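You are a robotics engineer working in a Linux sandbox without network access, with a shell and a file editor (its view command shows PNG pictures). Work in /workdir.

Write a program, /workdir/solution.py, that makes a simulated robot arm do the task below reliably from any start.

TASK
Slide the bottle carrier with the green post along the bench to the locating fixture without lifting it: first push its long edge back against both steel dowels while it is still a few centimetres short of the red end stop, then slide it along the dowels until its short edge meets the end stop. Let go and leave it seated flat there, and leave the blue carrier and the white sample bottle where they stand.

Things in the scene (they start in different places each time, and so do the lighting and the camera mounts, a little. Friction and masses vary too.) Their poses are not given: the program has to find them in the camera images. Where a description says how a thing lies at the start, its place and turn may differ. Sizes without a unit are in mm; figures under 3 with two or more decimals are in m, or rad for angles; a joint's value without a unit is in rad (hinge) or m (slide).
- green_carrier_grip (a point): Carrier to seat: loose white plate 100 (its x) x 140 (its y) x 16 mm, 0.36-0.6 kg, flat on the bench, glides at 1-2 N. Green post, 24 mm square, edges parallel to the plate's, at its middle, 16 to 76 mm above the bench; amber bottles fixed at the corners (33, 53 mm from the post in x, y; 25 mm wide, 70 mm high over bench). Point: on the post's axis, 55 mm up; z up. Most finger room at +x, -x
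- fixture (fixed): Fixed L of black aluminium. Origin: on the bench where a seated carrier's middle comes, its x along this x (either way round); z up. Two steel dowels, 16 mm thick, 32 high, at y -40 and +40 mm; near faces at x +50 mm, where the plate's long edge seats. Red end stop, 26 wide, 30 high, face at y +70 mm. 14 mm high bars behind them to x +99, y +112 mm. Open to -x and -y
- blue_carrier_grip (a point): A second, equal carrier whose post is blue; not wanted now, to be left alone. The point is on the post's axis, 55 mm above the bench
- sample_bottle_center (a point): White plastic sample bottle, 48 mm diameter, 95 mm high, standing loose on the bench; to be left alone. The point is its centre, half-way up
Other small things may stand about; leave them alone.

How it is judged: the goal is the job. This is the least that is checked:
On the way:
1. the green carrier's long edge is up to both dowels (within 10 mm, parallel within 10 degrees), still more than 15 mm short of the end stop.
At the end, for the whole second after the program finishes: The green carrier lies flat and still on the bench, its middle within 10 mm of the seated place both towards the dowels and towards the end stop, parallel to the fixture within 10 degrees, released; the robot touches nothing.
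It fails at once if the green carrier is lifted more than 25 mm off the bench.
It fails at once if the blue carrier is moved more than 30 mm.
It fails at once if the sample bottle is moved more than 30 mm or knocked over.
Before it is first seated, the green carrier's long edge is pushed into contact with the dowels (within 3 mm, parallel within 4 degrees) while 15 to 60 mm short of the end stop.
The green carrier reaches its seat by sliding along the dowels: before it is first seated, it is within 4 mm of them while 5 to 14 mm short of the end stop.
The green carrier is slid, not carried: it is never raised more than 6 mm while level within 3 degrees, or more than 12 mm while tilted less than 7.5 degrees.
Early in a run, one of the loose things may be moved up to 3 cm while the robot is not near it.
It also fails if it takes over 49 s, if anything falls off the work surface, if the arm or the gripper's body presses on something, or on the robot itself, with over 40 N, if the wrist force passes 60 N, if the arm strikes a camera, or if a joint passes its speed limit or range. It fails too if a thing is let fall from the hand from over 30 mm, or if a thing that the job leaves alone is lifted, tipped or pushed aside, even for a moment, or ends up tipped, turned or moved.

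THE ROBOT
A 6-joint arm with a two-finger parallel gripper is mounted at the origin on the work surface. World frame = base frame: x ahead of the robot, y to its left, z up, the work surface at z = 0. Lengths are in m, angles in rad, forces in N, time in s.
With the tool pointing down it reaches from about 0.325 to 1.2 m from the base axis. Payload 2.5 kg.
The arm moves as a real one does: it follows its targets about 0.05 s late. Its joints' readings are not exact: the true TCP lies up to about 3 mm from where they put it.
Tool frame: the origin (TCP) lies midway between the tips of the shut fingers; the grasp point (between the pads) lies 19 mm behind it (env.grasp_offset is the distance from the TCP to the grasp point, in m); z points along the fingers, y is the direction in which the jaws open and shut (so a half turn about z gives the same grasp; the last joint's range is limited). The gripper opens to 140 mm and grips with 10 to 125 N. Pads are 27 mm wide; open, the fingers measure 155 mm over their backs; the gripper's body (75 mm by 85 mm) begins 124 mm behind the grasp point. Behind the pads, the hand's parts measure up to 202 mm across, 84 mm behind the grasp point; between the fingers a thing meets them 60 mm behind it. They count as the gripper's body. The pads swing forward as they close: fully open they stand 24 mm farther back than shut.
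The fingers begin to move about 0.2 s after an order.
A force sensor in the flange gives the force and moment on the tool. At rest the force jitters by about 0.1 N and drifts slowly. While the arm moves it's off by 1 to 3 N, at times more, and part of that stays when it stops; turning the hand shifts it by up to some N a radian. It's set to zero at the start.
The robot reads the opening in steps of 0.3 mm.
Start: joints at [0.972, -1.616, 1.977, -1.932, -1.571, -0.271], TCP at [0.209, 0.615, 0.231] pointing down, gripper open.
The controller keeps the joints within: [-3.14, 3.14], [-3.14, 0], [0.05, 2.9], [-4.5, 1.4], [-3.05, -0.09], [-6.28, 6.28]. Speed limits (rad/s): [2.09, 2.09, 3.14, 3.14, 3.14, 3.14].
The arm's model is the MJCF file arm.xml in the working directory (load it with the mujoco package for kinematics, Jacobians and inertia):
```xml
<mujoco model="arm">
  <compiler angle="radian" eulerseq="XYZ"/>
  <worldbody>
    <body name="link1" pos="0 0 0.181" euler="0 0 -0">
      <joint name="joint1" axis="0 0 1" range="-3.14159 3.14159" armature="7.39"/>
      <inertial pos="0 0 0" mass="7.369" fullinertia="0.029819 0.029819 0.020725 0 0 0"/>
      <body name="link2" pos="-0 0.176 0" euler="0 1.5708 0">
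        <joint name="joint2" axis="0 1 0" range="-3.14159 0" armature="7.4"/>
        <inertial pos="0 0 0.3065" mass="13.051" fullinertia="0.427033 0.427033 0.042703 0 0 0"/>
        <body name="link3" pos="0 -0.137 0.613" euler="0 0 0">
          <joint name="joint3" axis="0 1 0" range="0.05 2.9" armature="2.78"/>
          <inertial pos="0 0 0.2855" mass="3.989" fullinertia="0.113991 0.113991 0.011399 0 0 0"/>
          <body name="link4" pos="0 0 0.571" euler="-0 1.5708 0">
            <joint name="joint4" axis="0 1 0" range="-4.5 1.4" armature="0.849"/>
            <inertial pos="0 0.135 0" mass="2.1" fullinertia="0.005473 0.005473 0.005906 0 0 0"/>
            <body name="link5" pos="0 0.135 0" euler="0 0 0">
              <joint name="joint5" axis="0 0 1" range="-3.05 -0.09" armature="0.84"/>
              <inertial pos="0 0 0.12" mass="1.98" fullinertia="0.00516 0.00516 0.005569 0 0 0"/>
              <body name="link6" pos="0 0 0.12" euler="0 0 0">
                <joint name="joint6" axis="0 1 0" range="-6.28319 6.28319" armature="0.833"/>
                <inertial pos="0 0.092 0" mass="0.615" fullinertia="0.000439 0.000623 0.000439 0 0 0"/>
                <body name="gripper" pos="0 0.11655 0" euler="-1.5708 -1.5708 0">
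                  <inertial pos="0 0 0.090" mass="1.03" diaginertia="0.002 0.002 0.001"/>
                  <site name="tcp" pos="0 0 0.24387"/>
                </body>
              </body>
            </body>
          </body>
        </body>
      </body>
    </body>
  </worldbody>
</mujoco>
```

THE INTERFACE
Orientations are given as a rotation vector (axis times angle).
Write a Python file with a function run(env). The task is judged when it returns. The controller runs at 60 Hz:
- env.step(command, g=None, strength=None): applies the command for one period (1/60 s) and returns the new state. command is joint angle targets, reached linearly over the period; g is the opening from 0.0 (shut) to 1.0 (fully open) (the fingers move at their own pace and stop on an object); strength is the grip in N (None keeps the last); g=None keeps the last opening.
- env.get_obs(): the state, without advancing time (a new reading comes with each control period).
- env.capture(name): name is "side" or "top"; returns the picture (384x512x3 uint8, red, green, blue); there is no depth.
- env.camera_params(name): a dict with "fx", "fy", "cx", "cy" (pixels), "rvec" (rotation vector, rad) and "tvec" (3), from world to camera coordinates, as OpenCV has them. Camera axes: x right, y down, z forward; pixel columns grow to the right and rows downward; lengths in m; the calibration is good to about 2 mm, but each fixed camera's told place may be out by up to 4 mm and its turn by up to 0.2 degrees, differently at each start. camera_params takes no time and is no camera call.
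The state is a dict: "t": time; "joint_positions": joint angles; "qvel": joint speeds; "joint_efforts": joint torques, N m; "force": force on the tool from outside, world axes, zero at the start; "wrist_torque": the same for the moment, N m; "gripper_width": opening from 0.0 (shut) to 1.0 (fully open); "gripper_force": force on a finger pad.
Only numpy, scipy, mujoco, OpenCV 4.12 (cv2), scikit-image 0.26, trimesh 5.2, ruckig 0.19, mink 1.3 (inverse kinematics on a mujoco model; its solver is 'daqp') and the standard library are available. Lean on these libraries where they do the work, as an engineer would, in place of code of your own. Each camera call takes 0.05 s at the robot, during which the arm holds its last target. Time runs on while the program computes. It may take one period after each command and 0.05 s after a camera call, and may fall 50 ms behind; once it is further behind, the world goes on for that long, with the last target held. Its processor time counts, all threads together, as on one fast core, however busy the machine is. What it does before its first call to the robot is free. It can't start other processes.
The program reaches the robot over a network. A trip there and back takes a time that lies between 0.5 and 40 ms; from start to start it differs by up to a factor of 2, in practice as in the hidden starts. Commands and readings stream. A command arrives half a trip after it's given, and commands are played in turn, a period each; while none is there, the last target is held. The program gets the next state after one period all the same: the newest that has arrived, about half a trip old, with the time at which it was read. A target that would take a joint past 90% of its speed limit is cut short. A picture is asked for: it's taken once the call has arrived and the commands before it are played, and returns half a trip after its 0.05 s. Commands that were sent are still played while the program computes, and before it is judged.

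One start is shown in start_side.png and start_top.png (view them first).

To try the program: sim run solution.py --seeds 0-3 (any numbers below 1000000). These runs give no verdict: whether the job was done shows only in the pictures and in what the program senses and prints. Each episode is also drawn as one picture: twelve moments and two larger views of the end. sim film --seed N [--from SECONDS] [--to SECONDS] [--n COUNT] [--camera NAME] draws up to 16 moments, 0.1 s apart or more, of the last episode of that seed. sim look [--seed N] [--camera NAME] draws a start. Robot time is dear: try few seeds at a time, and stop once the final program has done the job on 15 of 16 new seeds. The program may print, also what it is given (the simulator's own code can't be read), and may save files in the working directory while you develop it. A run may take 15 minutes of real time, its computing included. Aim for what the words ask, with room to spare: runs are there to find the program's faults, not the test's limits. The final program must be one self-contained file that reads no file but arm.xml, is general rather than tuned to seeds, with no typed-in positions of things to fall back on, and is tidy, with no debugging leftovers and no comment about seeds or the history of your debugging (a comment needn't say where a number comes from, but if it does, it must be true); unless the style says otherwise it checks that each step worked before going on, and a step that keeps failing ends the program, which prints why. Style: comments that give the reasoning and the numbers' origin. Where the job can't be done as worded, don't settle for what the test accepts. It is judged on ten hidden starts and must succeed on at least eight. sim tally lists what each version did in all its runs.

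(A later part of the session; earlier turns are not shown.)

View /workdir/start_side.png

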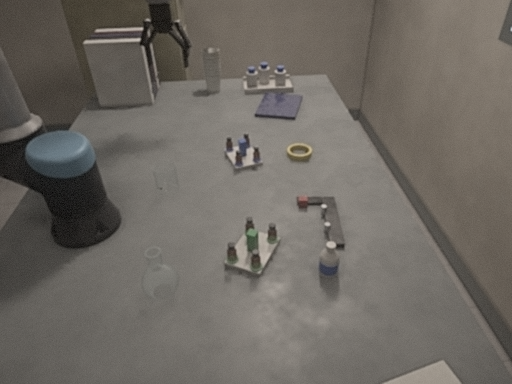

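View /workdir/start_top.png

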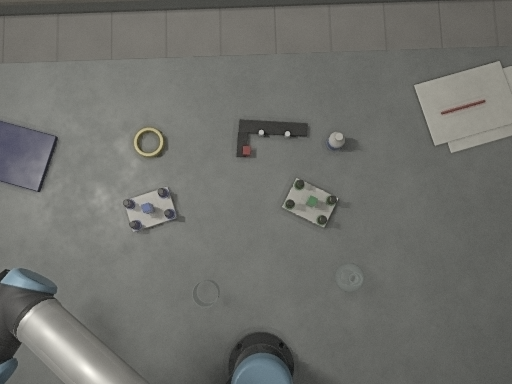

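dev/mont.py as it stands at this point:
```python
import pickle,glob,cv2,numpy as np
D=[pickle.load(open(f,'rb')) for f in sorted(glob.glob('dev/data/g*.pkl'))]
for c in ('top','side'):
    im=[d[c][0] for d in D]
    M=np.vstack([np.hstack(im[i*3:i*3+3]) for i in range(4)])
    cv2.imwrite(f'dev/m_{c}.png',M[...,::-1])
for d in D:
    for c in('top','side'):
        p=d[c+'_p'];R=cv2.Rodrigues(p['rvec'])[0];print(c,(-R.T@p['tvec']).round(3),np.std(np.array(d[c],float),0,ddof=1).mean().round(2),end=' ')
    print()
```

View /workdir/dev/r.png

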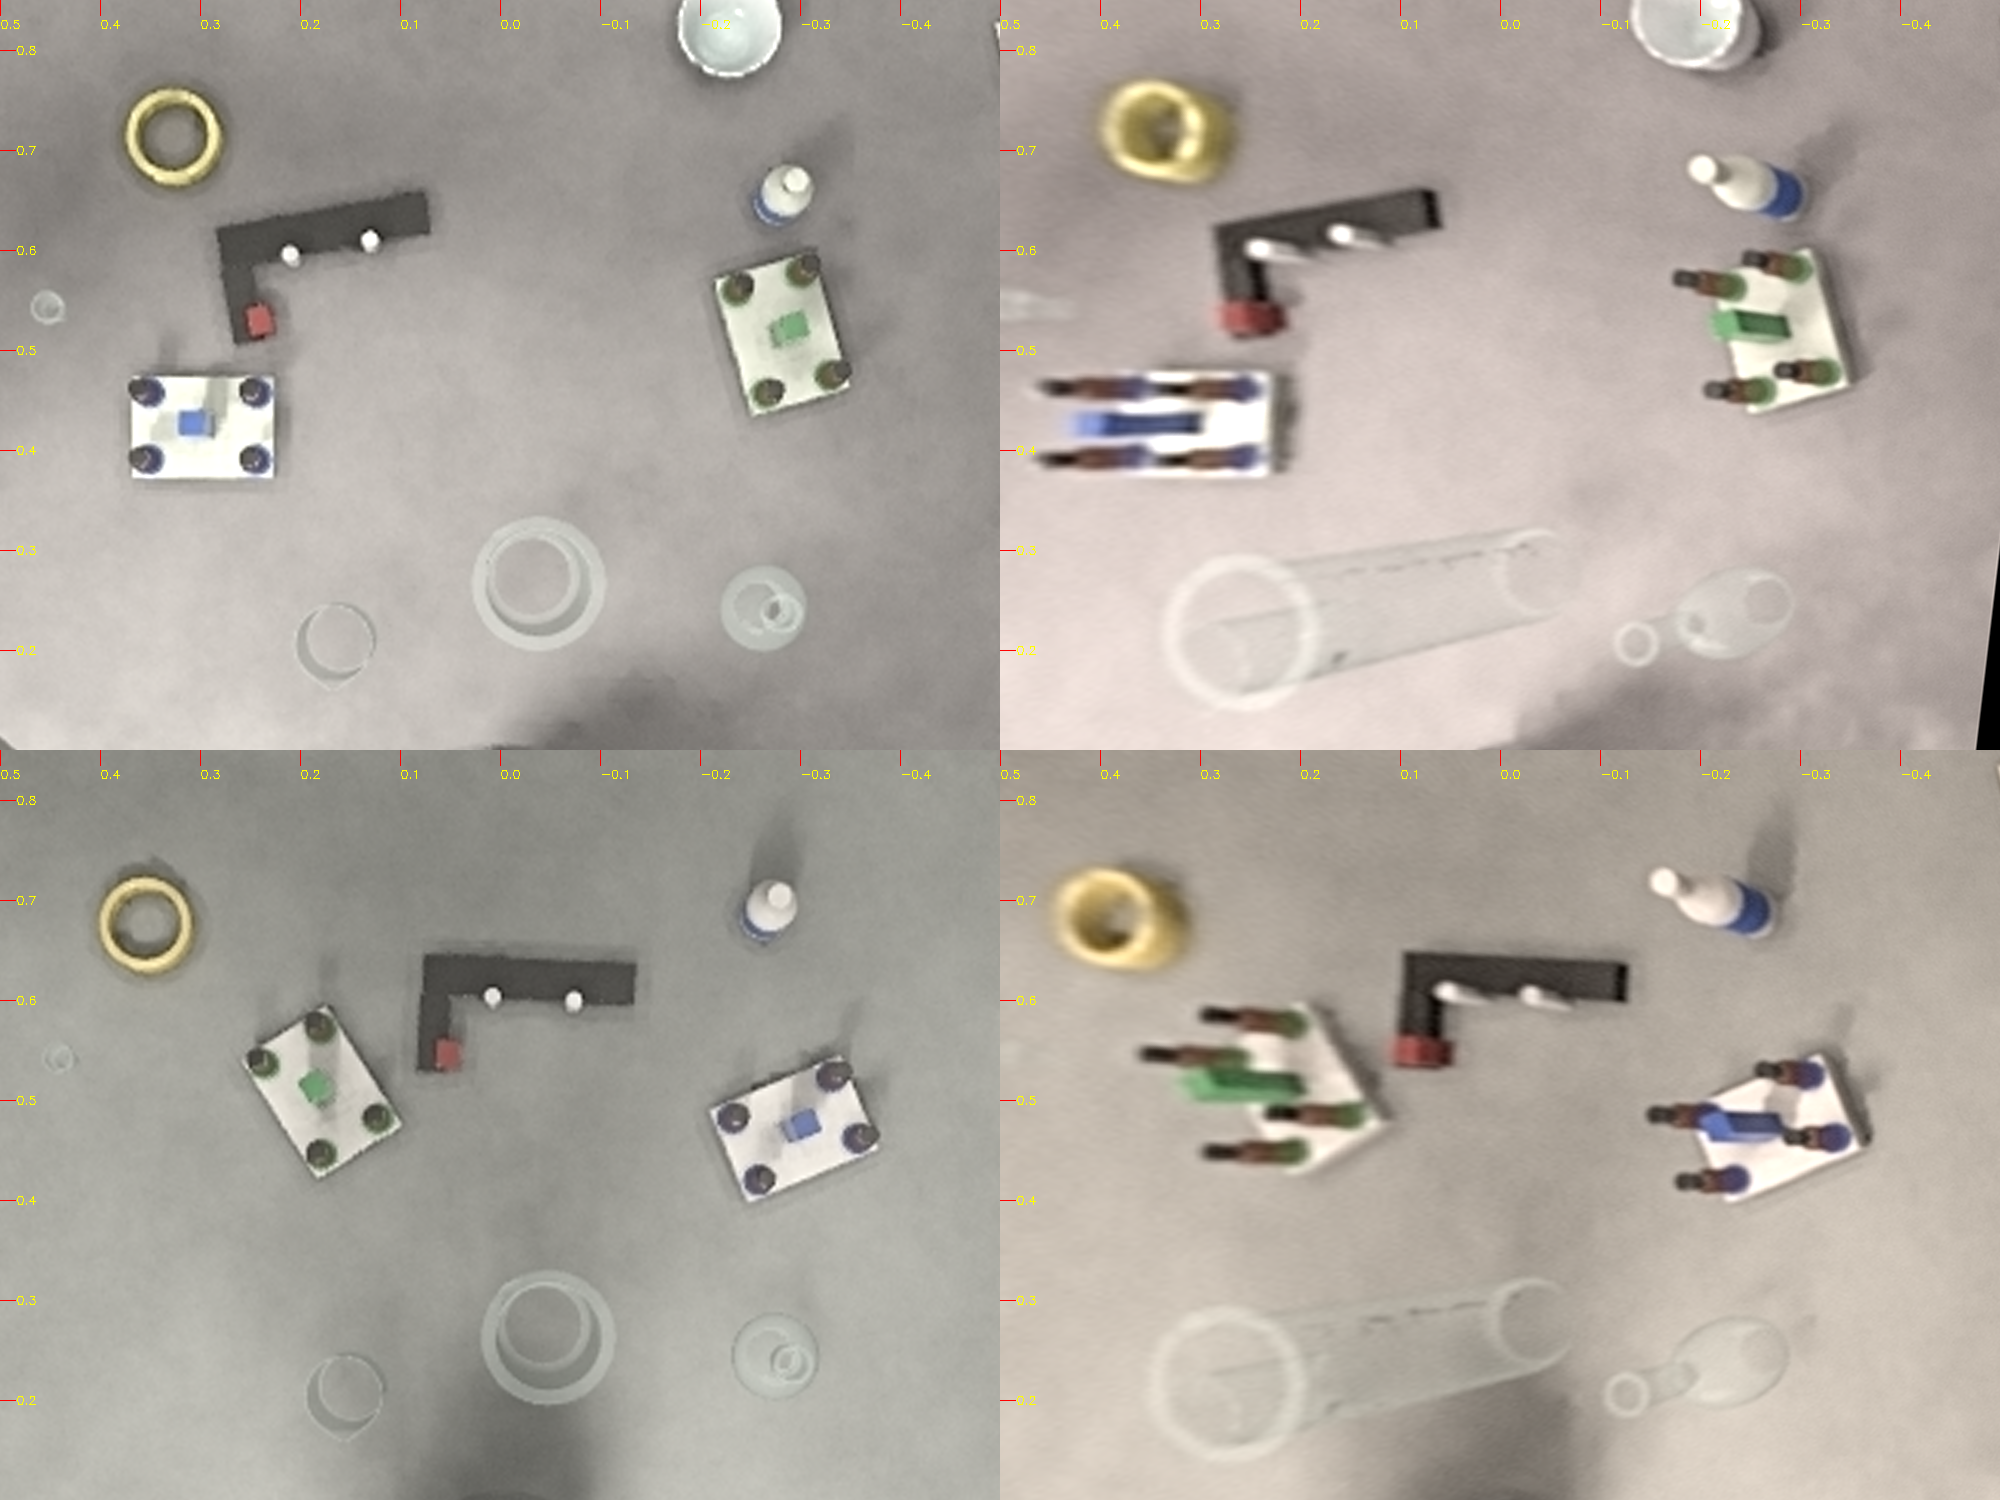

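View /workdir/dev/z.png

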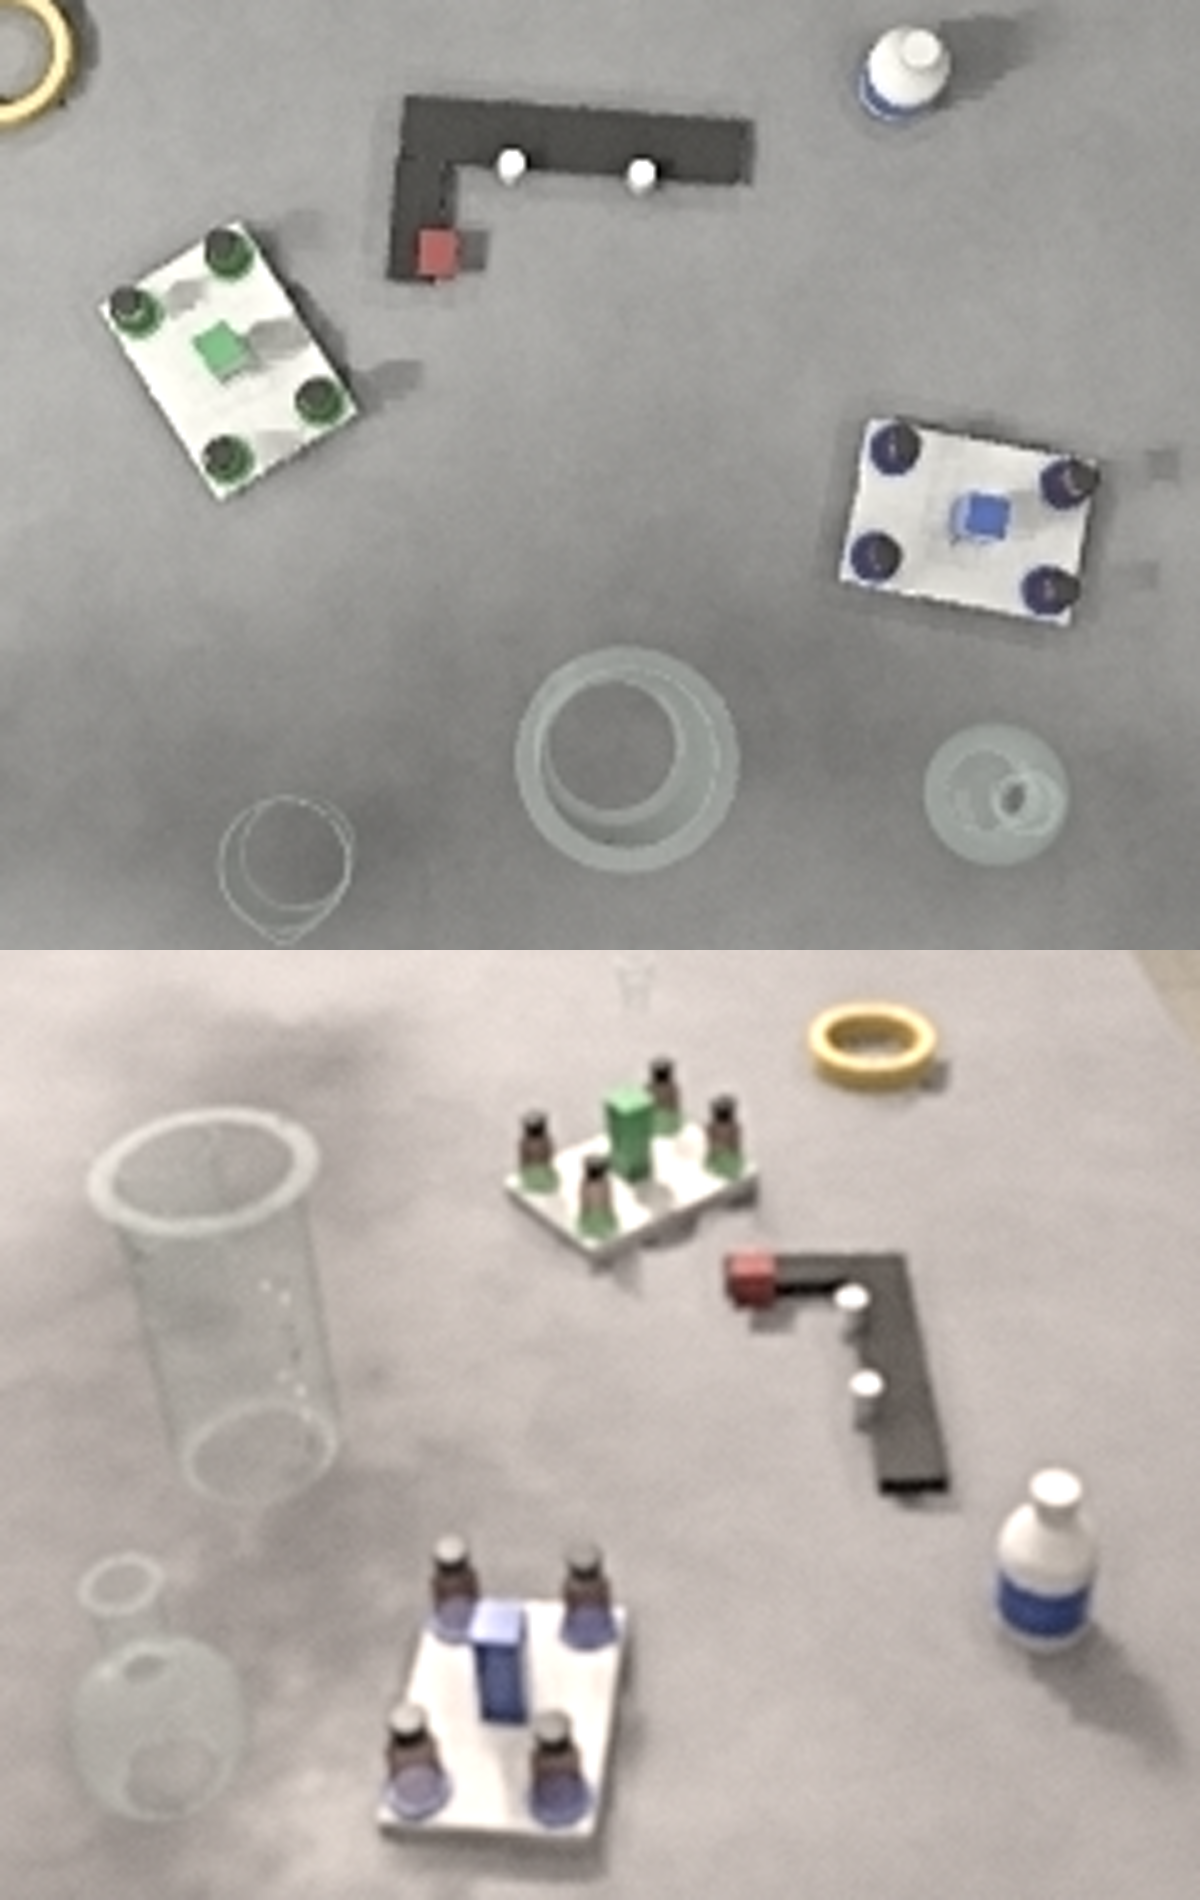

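```bash
cd /workdir; cat > dev/p1.py <<'E'
"""Slide the green-post carrier over the bench and seat it in the locating fixture.

1. Find the fixture, both carriers and the sample bottle by fitting drawn models
   to the two cameras' pictures; mark whatever else stands on the bench.
2. Hover over the green post, look again (things may have been moved), grip it.
3. Slide the carrier along a planned path to just in front of the dowels, and
   measure there how it really lies to the fixture.
4. By feel: push it against both dowels, then along them to the end stop.
5. Let go, rise, and check the seat in the pictures.

A planar pose is (x, y, yaw); a hand pose is (x, y, z, yaw), the tool pointing
down and its jaws closing along yaw. Units are m, rad, N and s.
"""
from collections import namedtuple

import cv2
import mink
import mujoco
import numpy as np
import ruckig
from scipy import ndimage
from skimage.feature import peak_local_max
from skimage.graph import MCP_Geometric

# Processor time is summed over threads, so more of them only add overhead.
cv2.setNumThreads(1)

DT = 1 / 60
CAMERAS = ("top", "side")
REACH = (0.325, 1.2)            # of the downward tool, from the robot's description

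# Sizes from the task description.
PLATE_HALF = np.array([0.050, 0.070])
POST_WIDTH = 0.024
GRIP_HEIGHT = 0.055
DOWEL_Y = 0.040
BOTTLE_RADIUS = 0.024
FULL_OPENING = 0.140


class Failure(Exception):
    """A step did not work; the message says why."""


# ---------------------------------------------------------------- plane geometry

def rot(yaw):
    c, s = np.cos(yaw), np.sin(yaw)
    return np.array([[c, -s], [s, c]])


def half_turn(angle):
    """Wrap into +-90 degrees: carrier and hand are the same after a half turn."""
    return (angle + np.pi / 2) % np.pi - np.pi / 2


def to_world(pose, points):
    """Points (..., 2 or 3) given in the frame of a planar pose, in the world."""
    out = np.array(points, float)
    out[..., :2] = out[..., :2] @ rot(pose[2]).T + pose[:2]
    return out


def relative(frame, pose):
    """A carrier's planar pose as seen from another frame."""
    return np.r_[(pose[:2] - frame[:2]) @ rot(frame[2]), half_turn(pose[2] - frame[2])]


def rectangle(x0, x1, y0, y1):
    return np.array([[x0, y0], [x1, y0], [x1, y1], [x0, y1]])


def circle(x, y, radius):
    a = np.linspace(0, 2 * np.pi, 16, endpoint=False)
    return np.c_[x + radius * np.cos(a), y + radius * np.sin(a)]


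def prism(outline, z0, z1):
    """Corners of an upright prism: the lower ring, then the upper."""
    return np.vstack([np.c_[outline, np.full(len(outline), z)] for z in (z0, z1)])


# ---------------------------------------------------------------- models of the things

# Each thing is a list of upright prisms. Sizes that the description does not give
# (collars, caps, the bars' free ends, the label) were measured in the pictures.
# Colours are rough multiples of the bench's colour; they only guide the coarse search.
Part = namedtuple("Part", "name outline z0 z1 colour")
WHITE, BLACK, AMBER = (1.5, 1.5, 1.5), (0.45, 0.45, 0.45), (0.6, 0.45, 0.4)
GREEN, BLUE, RED = (0.7, 1.15, 0.7), (0.55, 0.7, 1.25), (1.15, 0.55, 0.55)
PLATE = rectangle(-PLATE_HALF[0], PLATE_HALF[0], -PLATE_HALF[1], PLATE_HALF[1])


def carrier_model(colour):
    h = POST_WIDTH / 2
    parts = [Part("plate", PLATE, 0, 0.016, WHITE),
             Part("post", rectangle(-h, h, -h, h), 0.016, 0.076, colour)]
    for x, y in rectangle(-0.033, 0.033, -0.053, 0.053):
        parts += [Part("collar", circle(x, y, 0.0155), 0.016, 0.022, 0.6 * np.array(colour)),
                  Part("vial", circle(x, y, 0.0125), 0.022, 0.052, AMBER),
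                  Part("cap", circle(x, y, 0.008), 0.052, 0.070, BLACK)]
    return parts


MODELS = {
    "fixture": [Part("bar", rectangle(0.060, 0.099, -0.100, 0.112), 0, 0.014, BLACK),
                Part("bar", rectangle(-0.014, 0.060, 0.082, 0.112), 0, 0.014, BLACK),
                Part("dowel", circle(0.058, -DOWEL_Y, 0.008), 0, 0.032, WHITE),
                Part("dowel", circle(0.058, DOWEL_Y, 0.008), 0, 0.032, WHITE),
                Part("stop", rectangle(-0.013, 0.013, 0.070, 0.092), 0, 0.030, RED)],
    "green carrier": carrier_model(GREEN),
    "blue carrier": carrier_model(BLUE),
    "sample bottle": [Part("foot", circle(0, 0, BOTTLE_RADIUS), 0, 0.012, WHITE),
                      Part("label", circle(0, 0, BOTTLE_RADIUS), 0.012, 0.040, BLUE),
                      Part("body", circle(0, 0, BOTTLE_RADIUS), 0.040, 0.062, WHITE),
                      Part("cap", circle(0, 0, 0.012), 0.062, 0.095, WHITE)],
}
# The yaws that tell a thing's poses apart, in 10 degree steps.
YAWS = {"fixture": np.radians(np.arange(-180, 180, 10)),
        "green carrier": np.radians(np.arange(-90, 90, 10)),
        "blue carrier": np.radians(np.arange(-90, 90, 10)),
        "sample bottle": np.zeros(1)}


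# ---------------------------------------------------------------- vision

def fill(image, points, value):
    """Fill the convex hull of sub-pixel points."""
    hull = cv2.convexHull(np.round(points * 16).astype(np.int32))
    cv2.fillConvexPoly(image, hull, value, shift=4)


def band_pass(image):
    """Keep outlines and drop smooth shading, soft shadows and glare."""
    return image - cv2.GaussianBlur(image, (0, 0), 2.0)


class View:
    """One camera's picture, and which of its pixels the robot may hide."""

    def __init__(self, frames, params, robot_hulls):
        self.image = np.mean(frames, axis=0, dtype=np.float32)
        self.R = cv2.Rodrigues(np.asarray(params["rvec"], float))[0]
        self.t = np.asarray(params["tvec"], float)
        self.focal = np.array([params["fx"], params["fy"]])
        self.centre = np.array([params["cx"], params["cy"]])
        self.eye = -self.R.T @ self.t
        self.clear = np.ones(self.image.shape[:2], np.uint8)
        for hull in robot_hulls:
            fill(self.clear, self.project(hull), 0)

    def project(self, points):
        c = points @ self.R.T + self.t
        return c[..., :2] / c[..., 2:] * self.focal + self.centre

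    def locate(self, pixel, z):
        """The (x, y) at which a pixel's ray meets height z."""
        ray = np.r_[(pixel - self.centre) / self.focal, 1] @ self.R
        return (self.eye + ray * (z - self.eye[2]) / ray[2])[:2]

    def window(self, points, margin):
        """The pixel box (u0, v0, u1, v1) round some points, cut to the picture."""
        uv = self.project(points)
        size = self.image.shape[1::-1]
        return np.r_[np.clip(uv.min(0) - margin, 0, size),
                     np.clip(uv.max(0) + margin + 1, 0, size)].astype(int)

    def draw(self, model, pose, box, scale, faces):
        """Draw a model's faces as numbers (0: bench); `faces` collects the numbering."""
        labels = np.zeros(((box[3] - box[1]) * scale, (box[2] - box[0]) * scale), np.uint8)
        eye = (self.eye[:2] - pose[:2]) @ rot(pose[2])

        def order(part):    # flat parts first, then far before near, low before high
            return (part.name not in ("plate", "bar"),
                    -round(np.linalg.norm(part.outline.mean(0) - eye), 5), part.z0)

        def paint(points, *face):
            fill(labels, points, faces.setdefault(face, len(faces) + 1))

        for part in sorted(model, key=order):
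            n = len(part.outline)
            uv = self.project(to_world(pose, prism(part.outline, part.z0, part.z1)))
            uv = (uv - box[:2] + 0.5) * scale - 0.5
            if n == 4:      # each wall of a box catches the light differently
                for i in range(4):
                    j = (i + 1) % 4
                    edge, sight = part.outline[j] - part.outline[i], eye - part.outline[i]
                    if edge[1] * sight[0] > edge[0] * sight[1]:
                        paint(uv[[i, j, j + n, i + n]], part.name, i)
            else:
                paint(uv, part.name, "wall")
            paint(uv[n:], part.name, "top")
        return labels


def crop(image, box):
    return image[box[1]:box[3], box[0]:box[2]]


def corners(model, pose):
    return to_world(pose, np.vstack([prism(p.outline, p.z0, p.z1) for p in model]))


def share_visible(view, model, pose):
    box = view.window(corners(model, pose), 0)
    if min(box[2:] - box[:2]) < 4:
        return 0.0
    return crop(view.clear, box)[view.draw(model, pose, box, 1, {}) > 0].mean()


def search(view, model, xy, yaws, radius):
    """Coarse pose within about `radius` of xy, by template matching: (score, pose)."""
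    best = (-1.0, np.r_[xy, yaws[0]])
    colours = {part.name: part.colour for part in model}
    anchor = np.r_[xy, 0.02]
    reach = int(radius * view.focal[0] / np.linalg.norm(anchor - view.eye)) + 1
    for yaw in yaws:
        pose, faces = np.r_[xy, yaw], {}
        box, area = (view.window(corners(model, pose), m) for m in (3, 3 + reach))
        if min(box[2:] - box[:2]) < 8:
            continue
        labels = view.draw(model, pose, box, 2, faces)
        palette = np.float32([(1, 1, 1)] + [colours[name] for name, _ in faces])
        template = cv2.resize(palette[labels], None, fx=0.5, fy=0.5, interpolation=cv2.INTER_AREA)
        match = cv2.matchTemplate(crop(view.image, area), template, cv2.TM_CCOEFF_NORMED)
        _, score, _, at = cv2.minMaxLoc(match)
        if score > best[0]:
            pixel = view.project(anchor) + area[:2] + at - box[:2]
            best = (score, np.r_[view.locate(pixel, anchor[2]), yaw])
    return best


def refine(view, model, pose, turns=True):
    """Sub-pixel pose: (share of the picture's outlines that the model explains, pose).

    The picture is taken as a sum of the faces' coverages times unknown colours, so
    the light does not matter. Colours and pose are solved in turn, with Cauchy
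    weights against shadows and neighbours.
    """
    scale = 4
    pose, faces = np.array(pose, float), {}
    box = view.window(corners(model, pose), 9)
    h, w = box[3] - box[1], box[2] - box[0]
    cell = np.arange(h * w).reshape(h, w).repeat(scale, 0).repeat(scale, 1)
    picture = band_pass(crop(view.image, box))
    clear = cv2.erode(crop(view.clear, box), np.ones((3, 3))) > 0
    steps = np.diag([0.0015, 0.0015, 0.025])[:3 if turns else 2]    # about half a pixel each

    def soften(image):      # 0.6 pixel stands in for the lens's blur
        return band_pass(cv2.GaussianBlur(image, (0, 0), 0.6))

    def painted(at, palette):
        labels = view.draw(model, at, box, scale, faces)
        image = cv2.LUT(cv2.merge([labels] * 3), palette[:, None])
        return soften(cv2.resize(image, (w, h), interpolation=cv2.INTER_AREA))

    for _ in range(10):
        labels = view.draw(model, pose, box, scale, faces)
        n = len(faces) + 1
        cover = np.bincount((cell * n + labels).ravel(), minlength=h * w * n)
        cover = cover.reshape(h, w, n).astype(np.float32) / scale ** 2
        used = clear & (cv2.dilate(np.uint8(cover[..., 0] < 1), np.ones((5, 5))) > 0)
        if used.sum() < 50:
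            return 0.0, pose
        basis, seen = soften(cover)[used][:, 1:], picture[used]
        weight = np.ones((len(seen), 1))
        for _ in range(2):
            colours = np.linalg.solve(basis.T @ (weight * basis) + 0.01 * np.eye(n - 1),
                                      basis.T @ (weight * seen))
            error = seen - basis @ colours
            size = np.linalg.norm(error, axis=1, keepdims=True)
            weight = 1 / (1 + (size / (3 * np.median(size) + 1e-6)) ** 2)
        palette = np.zeros((256, 3), np.float32)
        palette[1:n] = colours
        root = np.sqrt(weight)
        slopes = [(root * (painted(pose + s, palette) - painted(pose - s, palette))[used] / 2).ravel()
                  for s in steps]
        move = np.linalg.lstsq(np.array(slopes).T, (root * error).ravel(), rcond=None)[0]
        pose += np.clip(1.3 * move, -2, 2) @ steps      # this alternation falls short: overstep
        if np.abs(move).max() < 0.06:
            break
    return 1 - np.sum(error ** 2) / np.sum(seen ** 2), pose


def candidates(view, name, count=4):
    """Likely (x, y) of a thing's telltale part (post, end stop, white cap) from above."""
    log = np.log(view.image + 10)
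    r, g, b = np.moveaxis(log, 2, 0)
    cue, z, sigma = {"fixture": (r - np.maximum(g, b), 0.030, 2),
                     "green carrier": (g - np.maximum(r, b), 0.076, 2),
                     "blue carrier": (b - np.maximum(r, g), 0.076, 2),
                     "sample bottle": (g, 0.070, 4)}[name]
    blobs = cv2.GaussianBlur(cue, (0, 0), sigma) - cv2.GaussianBlur(cue, (0, 0), 3 * sigma)
    peaks = peak_local_max(blobs * view.clear, min_distance=6, num_peaks=40)
    places = [view.locate(p[::-1], z) for p in peaks]
    return [p for p in places if REACH[0] < np.linalg.norm(p) < REACH[1]][:count]
E
cat > dev/t1.py <<'E'
import sys,time,pickle,glob; sys.path.insert(0,'dev')
from p1 import *
np.set_printoptions(precision=1,suppress=True,linewidth=200)
D=[pickle.load(open(f,'rb')) for f in sorted(glob.glob('dev/data/g*.pkl'))]
out=[]
for d in D:
    V={c:View(d[c],d[c+'_p'],[]) for c in CAMERAS}; P={}
    for n,m in MODELS.items():
        t=time.time();res=[]
        for xy in candidates(V['top'],n,8 if 'bottle' in n else 3):
            if n=='fixture':
                res.append(max((search(V['top'],m,xy-rot(y)@[0,.081],[y],.012) for y in YAWS[n]),key=lambda r:r[0]))
            else: res.append(search(V['top'],m,xy,YAWS[n],.015))
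        ss=[search(V['side'],m,r[1][:2],[r[1][2]],.015) for r in res]
        k=np.argmax([a[0]+b[0] for a,b in zip(res,ss)])
        t1=time.time()
        a,pa=refine(V['top'],m,res[k][1],'bottle' not in n); b,pb=refine(V['side'],m,np.r_[ss[k][1][:2],pa[2]],'bottle' not in n)
        P[n]=dict(top=pa,side=pb)
        S=[1e3,1e3,57.3]
        print('%-14s'%n,k,pa*S,(pb-pa)*S,'%.2f %.2f'%(a,b),'t %.2f %.2f'%(t1-t,time.time()-t1),' '.join('%.2f/%.2f'%(x[0],y[0]) for x,y in zip(res,ss)))
    out.append(P);print()
pickle.dump(out,open('dev/poses.pkl','wb'))
E
OMP_NUM_THREADS=1 python3 dev/t1.py
```

```text
fixture        0 [541.1 156.6  10.4] [  3.1 -12.3   0. ] 0.78 0.75 t 0.21 0.04 0.87/0.77 0.14/-1.00 0.19/0.19
green carrier  0 [ 514.1 -278.3  -74.1] [  4.4 -13.9  -0.2] 0.81 0.71 t 0.13 0.08 0.73/0.63 0.05/0.08 0.23/0.30
blue carrier   0 [422.3 294.   -0.1] [  5.3 -15.7  -0.5] 0.81 0.71 t 0.13 0.09 0.81/0.59 0.28/0.11 0.31/0.23
sample bottle  1 [ 649.9 -278.     0. ] [  2.6 -10.2   0. ] 0.55 0.48 t 0.03 0.02 0.42/0.09 0.80/0.59 0.41/0.15 0.45/0.39 0.52/0.21 0.42/0.02 0.44/0.12 0.43/0.26

fixture        0 [680.6  18.4 -11. ] [-4.9 -1.6  0.2] 0.74 0.75 t 0.20 0.03 0.91/0.78 0.21/0.23 0.15/-1.00
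green carrier  0 [ 438.9 -112.9   18.7] [-4.  -3.9  0.1] 0.78 0.69 t 0.13 0.08 0.83/0.68 0.09/0.22 0.10/0.29
blue carrier   0 [491.4 280.  -24.7] [-4.5 -4.7 -0.5] 0.71 0.74 t 0.13 0.11 0.67/0.46 0.25/0.23 0.33/0.28
sample bottle  1 [ 654.4 -223.4    0. ] [-0.8 -2.6  0. ] 0.73 0.51 t 0.02 0.02 0.48/0.05 0.76/0.45 0.49/0.40 0.54/0.46 0.34/0.25 0.40/0.25 0.45/0.16 0.45/0.29

fixture        0 [711.9  27.4  -9.2] [-3.8  3.   0.1] 0.80 0.80 t 0.19 0.03 0.86/0.52 0.14/-1.00 0.21/0.27
green carrier  0 [ 549.9 -259.7   64.5] [-2.6  0.9  0.2] 0.80 0.64 t 0.13 0.06 0.71/0.46 0.31/0.34 0.27/0.21
blue carrier   0 [505.2 290.2  -7.2] [-3.6 -1.  -0.2] 0.78 0.71 t 0.13 0.09 0.73/0.50 0.05/-0.07 0.19/0.17
sample bottle  2 [ 688.5 -257.7    0. ] [-3.4  6.1  0. ] 0.55 0.62 t 0.02 0.01 0.50/0.14 0.43/0.20 0.75/0.35 0.35/0.28 0.34/0.30 0.52/0.04 0.51/0.07 0.46/0.31

fixture        0 [492.2  25.4   1.9] [-0.4 -2.  -0. ] 0.64 0.71 t 0.19 0.05 0.81/0.66 0.22/0.33 0.10/-1.00
green carrier  0 [ 499.8 -301.4  -87.2] [0.2 0.1 0.2] 0.80 0.64 t 0.13 0.06 0.76/0.54 0.36/0.23 0.29/0.29
blue carrier   0 [447.8 274.5 -14.2] [ 0.8 -6.  -0.3] 0.75 0.74 t 0.13 0.09 0.65/0.48 0.30/0.28 0.40/0.30
sample bottle  2 [ 787.8 -241.6    0. ] [ 13.2 -16.9   0. ] 0.15 0.03 t 0.02 0.03 0.50/0.27 0.53/0.14 0.55/0.42 0.38/0.14 0.60/0.10 0.28/0.05 0.46/0.07 0.45/0.23

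fixture        0 [607.7 -67.   -9.7] [0.3 0.9 0.4] 0.68 0.59 t 0.19 0.02 0.90/0.82 0.18/-1.00 0.20/-1.00
green carrier  0 [ 483.3 -261.5  -20.5] [ 2.9 -3.3  0.1] 0.75 0.72 t 0.13 0.10 0.80/0.72 0.17/0.27 0.08/0.24
blue carrier   0 [447.6 288.5  -2.8] [-0.3  6.2  0.1] 0.82 0.77 t 0.13 0.05 0.82/0.71 0.19/0.22 0.04/0.14
sample bottle  2 [ 693.7 -245.4    0. ] [2.  3.8 0. ] 0.54 0.37 t 0.02 0.01 0.39/0.14 0.41/0.10 0.71/0.64 0.47/0.17 0.36/0.01 0.41/-0.00 0.42/0.27 0.47/0.24

fixture        0 [568.1 -17.6  -4.9] [0.3 2.1 0.3] 0.74 0.75 t 0.20 0.05 0.81/0.66 0.23/0.32 0.15/-1.00
green carrier  0 [512.6 191.3 -58.4] [-0.1  1.8  0.9] 0.71 0.68 t 0.13 0.09 0.76/0.47 0.32/0.08 0.37/0.35
blue carrier   0 [ 407.5 -255.8  -11.9] [ 1.3 -1.8  0.1] 0.83 0.69 t 0.13 0.06 0.82/0.62 0.32/0.35 0.27/0.28
sample bottle  1 [ 682.9 -224.4    0. ] [1.1 3.9 0. ] 0.56 0.55 t 0.02 0.01 0.50/0.26 0.77/0.46 0.43/0.02 0.42/0.27 0.44/0.16 0.49/0.16 0.37/0.18 0.18/-0.00

fixture        0 [539.8 -29.8  -2.8] [1.7 5.4 0.2] 0.79 0.69 t 0.20 0.03 0.88/0.81 0.15/-1.00 0.19/0.29
green carrier  0 [506.4 176.4 -57.4] [4.  2.1 0.1] 0.80 0.78 t 0.13 0.12 0.78/0.57 0.25/0.36 0.10/0.31
blue carrier   0 [ 470.2 -290.4   22.8] [ 1.9  3.  -0.1] 0.78 0.70 t 0.13 0.09 0.74/0.68 0.18/0.25 0.23/0.37
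sample bottle  2 [ 684.6 -263.5    0. ] [1.6 8.1 0. ] 0.61 0.52 t 0.03 0.01 0.42/0.11 0.40/0.12 0.75/0.63 0.51/0.47 0.50/0.32 0.44/0.37 0.49/0.06 0.20/-0.15

fixture        0 [633.3  29.5  -6.4] [-2.5  3.   0.2] 0.68 0.77 t 0.19 0.06 0.71/0.70 0.23/0.25 0.13/-1.00
green carrier  0 [ 475.2 -168.1   72.9] [-2.3  1.1  0.1] 0.78 0.72 t 0.13 0.10 0.72/0.61 0.34/0.36 0.18/0.15
blue carrier   0 [404.  263.8  -6.3] [-3.2  1.4 -0.5] 0.75 0.74 t 0.13 0.09 0.68/0.60 0.34/0.31 0.21/0.14
sample bottle  1 [ 789.2 -228.1    0. ] [ -6.6 -25.8   0. ] 0.22 0.11 t 0.02 0.02 0.49/0.19 0.59/0.34 0.44/0.17 0.51/0.25 0.12/0.20 0.35/-0.01 0.55/0.37 0.44/0.01

fixture        0 [645.6  25.7   6.6] [-3.  -4.5  0.4] 0.65 0.76 t 0.20 0.05 0.84/0.86 0.19/0.23 0.18/-1.00
green carrier  0 [414.1 229.7 -35.7] [-0.8 -6.8  0.4] 0.79 0.80 t 0.13 0.10 0.69/0.67 0.09/0.29 0.09/0.28
blue carrier   0 [ 406.3 -296.1  -24.2] [-0.1 -6.1  0. ] 0.75 0.69 t 0.13 0.12 0.67/0.67 0.39/0.35 0.26/0.26
sample bottle  3 [ 654.  -228.2    0. ] [-1.4  0.   0. ] 0.54 0.56 t 0.02 0.01 0.41/-0.04 0.31/-0.01 0.55/0.36 0.64/0.73 0.50/0.20 0.49/0.17 0.54/0.28 0.39/0.31

fixture        0 [550.4 -47.3   6.4] [-9.6  0.5  0.2] 0.81 0.82 t 0.19 0.04 0.86/0.72 0.17/-1.00 0.19/0.29
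green carrier  0 [532.9 307.9  -9.1] [-9.7 -0.6 -0.2] 0.72 0.74 t 0.13 0.06 0.75/0.55 0.17/0.24 0.32/0.19
blue carrier   0 [ 391.9 -296.5  -10.2] [-6.7 -2.1  0.4] 0.82 0.69 t 0.13 0.06 0.86/0.63 0.07/0.09 0.19/0.29
sample bottle  4 [ 662.9 -262.6    0. ] [-8.4  2.2  0. ] 0.66 0.50 t 0.02 0.02 0.50/0.05 0.45/-0.04 0.25/0.00 0.50/0.44 0.74/0.41 0.34/0.29 0.49/0.02 0.36/0.14

fixture        0 [608.1  19.   -8.3] [-1.1  7.6  0.4] 0.79 0.77 t 0.19 0.04 0.88/0.78 0.23/0.33 0.12/-1.00
green carrier  0 [ 410.6 -283.5   47.8] [-0.3  3.   0. ] 0.80 0.74 t 0.13 0.09 0.82/0.65 0.10/0.22 0.07/0.20
blue carrier   0 [441.9 268.1  -4.2] [-2.  7.  0.] 0.81 0.81 t 0.13 0.10 0.72/0.59 0.24/0.31 0.17/0.12
sample bottle  2 [ 660.2 -264.3    0. ] [-0.4  7.8  0. ] 0.60 0.56 t 0.03 0.01 0.40/0.13 0.43/0.12 0.78/0.55 0.46/0.48 0.51/0.38 0.46/-0.00 0.50/0.21 0.49/0.32

fixture        0 [689.8 -89.6 -10.6] [6.  3.7 0.1] 0.65 0.65 t 0.20 0.03 0.88/0.87 0.21/-1.00 0.19/-1.00
green carrier  0 [448.  229.7 -85.4] [5.7 2.  0.1] 0.81 0.77 t 0.13 0.09 0.73/0.77 0.06/0.26 0.25/0.35
blue carrier   0 [ 473.2 -290.4    4.5] [5.6 0.8 0.1] 0.71 0.72 t 0.13 0.07 0.68/0.58 0.33/0.21 0.28/0.35
sample bottle  2 [ 614.2 -278.4    0. ] [5.8 5.4 0. ] 0.57 0.46 t 0.02 0.02 0.41/0.21 0.43/0.20 0.66/0.65 0.47/0.23 0.42/0.27 0.52/0.34 0.43/0.20 0.20/-0.15
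```

```bash
cd /workdir; cat > dev/shape.py <<'E'
import sys,time,pickle,glob; sys.path.insert(0,'dev')
from p1 import *
np.set_printoptions(precision=1,suppress=True,linewidth=200)
D=[pickle.load(open(f,'rb')) for f in sorted(glob.glob('dev/data/g*.pkl'))]
PP=pickle.load(open('dev/poses.pkl','rb'))
def fx(p):
    p=np.array(p)/1e3
    return [Part("bar", rectangle(p[0], 0.099, p[1], 0.112), 0, 0.014, BLACK),
                Part("bar", rectangle(p[2], p[0], p[3], 0.112), 0, 0.014, BLACK),
                Part("dowel", circle(0.058, -DOWEL_Y, 0.008), 0, 0.032, WHITE),
                Part("dowel", circle(0.058, DOWEL_Y, 0.008), 0, 0.032, WHITE),
                Part("stop", rectangle(p[4]-0.013, p[4]+0.013, 0.070, p[5]), 0, 0.030, RED)]
def ca(p):
    p=np.array(p)/1e3;h=.012
    parts = [Part("plate", PLATE, 0, 0.016, WHITE),Part("post", rectangle(-h, h, -h, h), 0.016, 0.076, GREEN)]
    for x, y in rectangle(-0.033, 0.033, -0.053, 0.053):
        parts += [Part("collar", circle(x, y, p[0]), 0.016, p[1], GREEN),Part("vial", circle(x, y, 0.0125), p[1], p[2], AMBER),Part("cap", circle(x, y, p[3]), p[2], 0.070, BLACK)]
    return parts
def bo(p):
    p=np.array(p)/1e3
    return [Part("foot", circle(0, 0, .024), 0, p[0], WHITE),Part("label", circle(0, 0, .024), p[0], p[1], BLUE),Part("body", circle(0, 0, .024), p[1], p[2], WHITE),Part("cap", circle(0, 0, p[3]), p[2], 0.095, WHITE)]
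def cost(v,m,pose,box):
    faces={};s=4;h,w=box[3]-box[1],box[2]-box[0]
    cell=np.arange(h*w).reshape(h,w).repeat(s,0).repeat(s,1)
    l=v.draw(m,pose,box,s,faces);n=len(faces)+1
    c=np.bincount((cell*n+l).ravel(),minlength=h*w*n).reshape(h,w,n).astype('f4')/16
    B=band_pass(cv2.GaussianBlur(c,(0,0),.6)).reshape(-1,n)[:,1:];Y=band_pass(crop(v.image,box)).reshape(-1,3)
    e=Y-B@np.linalg.solve(B.T@B+.01*np.eye(n-1),B.T@Y)
    return np.log1p((e**2).sum(1)/150).sum()
f,p,names={'f':(fx,[60,-100,-14,82,0,92],['fixture']),'c':(ca,[15.5,22,52,8],['green carrier']),'b':(bo,[12,40,62,12],['sample bottle'])}[sys.argv[1]]
p=np.array(p,float)
S=[[View(d[c],d[c+'_p'],[]),P[n][c]] for i,(d,P) in enumerate(zip(D,PP)) for n in names for c in CAMERAS if not(sys.argv[1]=='b' and i in(3,7))]
for it in range(6):
    R=[refine(s[0],f(p),s[1],sys.argv[1]!='b') for s in S]
    for s,r in zip(S,R): s[1]=r[1]
    B=[s[0].window(corners(f(p),s[1]),7) for s in S]
    for k in range(len(p)):
        g=np.array([-2,-1,0,1,2.])*(1.5 if it<2 else .7)
        c=[sum(cost(s[0],f(p+np.eye(len(p))[k]*x),s[1],b) for s,b in zip(S,B)) for x in g]
        q=np.polyfit(g,c,2); p[k]+=np.clip(-q[1]/2/q[0],g[0],g[-1]) if q[0]>0 else g[np.argmin(c)]
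    print(sys.argv[1],p,np.mean([r[0] for r in R]).round(3))
E
export OMP_NUM_THREADS=1; for k in f c b; do python3 dev/shape.py $k > dev/s$k.txt & done; wait; cat dev/s?.txt
```

```bash
cd /workdir; cat > dev/t2.py <<'E'
import sys,time,pickle,glob; sys.path.insert(0,'dev')
from p1 import *
D=[pickle.load(open(f,'rb')) for f in sorted(glob.glob('dev/data/g*.pkl'))]
o=[]
for d in D:
    im=np.mean(d['top'],0).astype('f4')
    bg=cv2.medianBlur(im.astype('u1'),61).astype('f4')
    s=cv2.GaussianBlur(im,(0,0),.7)
    gx=cv2.Sobel(np.log(s+10),cv2.CV_32F,1,0)/8;gy=cv2.Sobel(np.log(s+10),cv2.CV_32F,0,1)/8
    g=np.sqrt((gx**2+gy**2).mean(2))
    o.append(np.clip(g*255/.03,0,255).astype('u1')[70:340,60:440])
cv2.imwrite('dev/e.png',np.vstack([np.hstack(o[i*4:i*4+4]) for i in range(3)]))
E
python3 dev/t2.py
```

View /workdir/dev/e.png

```text
b [12.7 43.  59.  10.2] 0.552
b [13.9 43.3 56.  10.4] 0.644
b [14.4 43.5 54.6 10.9] 0.668
b [14.9 44.  53.2 11. ] 0.678
b [15.4 44.3 51.8 11.1] 0.684
b [15.6 44.7 50.4 11.1] 0.686
c [15.4 21.1 49.   7.7] 0.75
c [15.5 20.9 46.   7.7] 0.758
c [15.3 21.3 46.2  7.8] 0.76
c [15.3 21.4 46.   7.9] 0.761
c [15.2 21.4 46.   7.9] 0.76
c [15.2 21.4 46.   7.9] 0.761
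f [ 59.2 -99.6 -16.5  82.    0.6  91.3] 0.732
f [ 58.7 -99.5 -16.4  82.    0.5  91.1] 0.737
f [ 58.8 -99.4 -16.2  82.3   0.3  91.3] 0.736
f [ 58.9 -99.4 -16.3  82.3   0.2  91.3] 0.737
f [ 58.9 -99.3 -16.3  82.3   0.2  91.3] 0.737
f [ 58.9 -99.3 -16.3  82.3   0.2  91.3] 0.737
```

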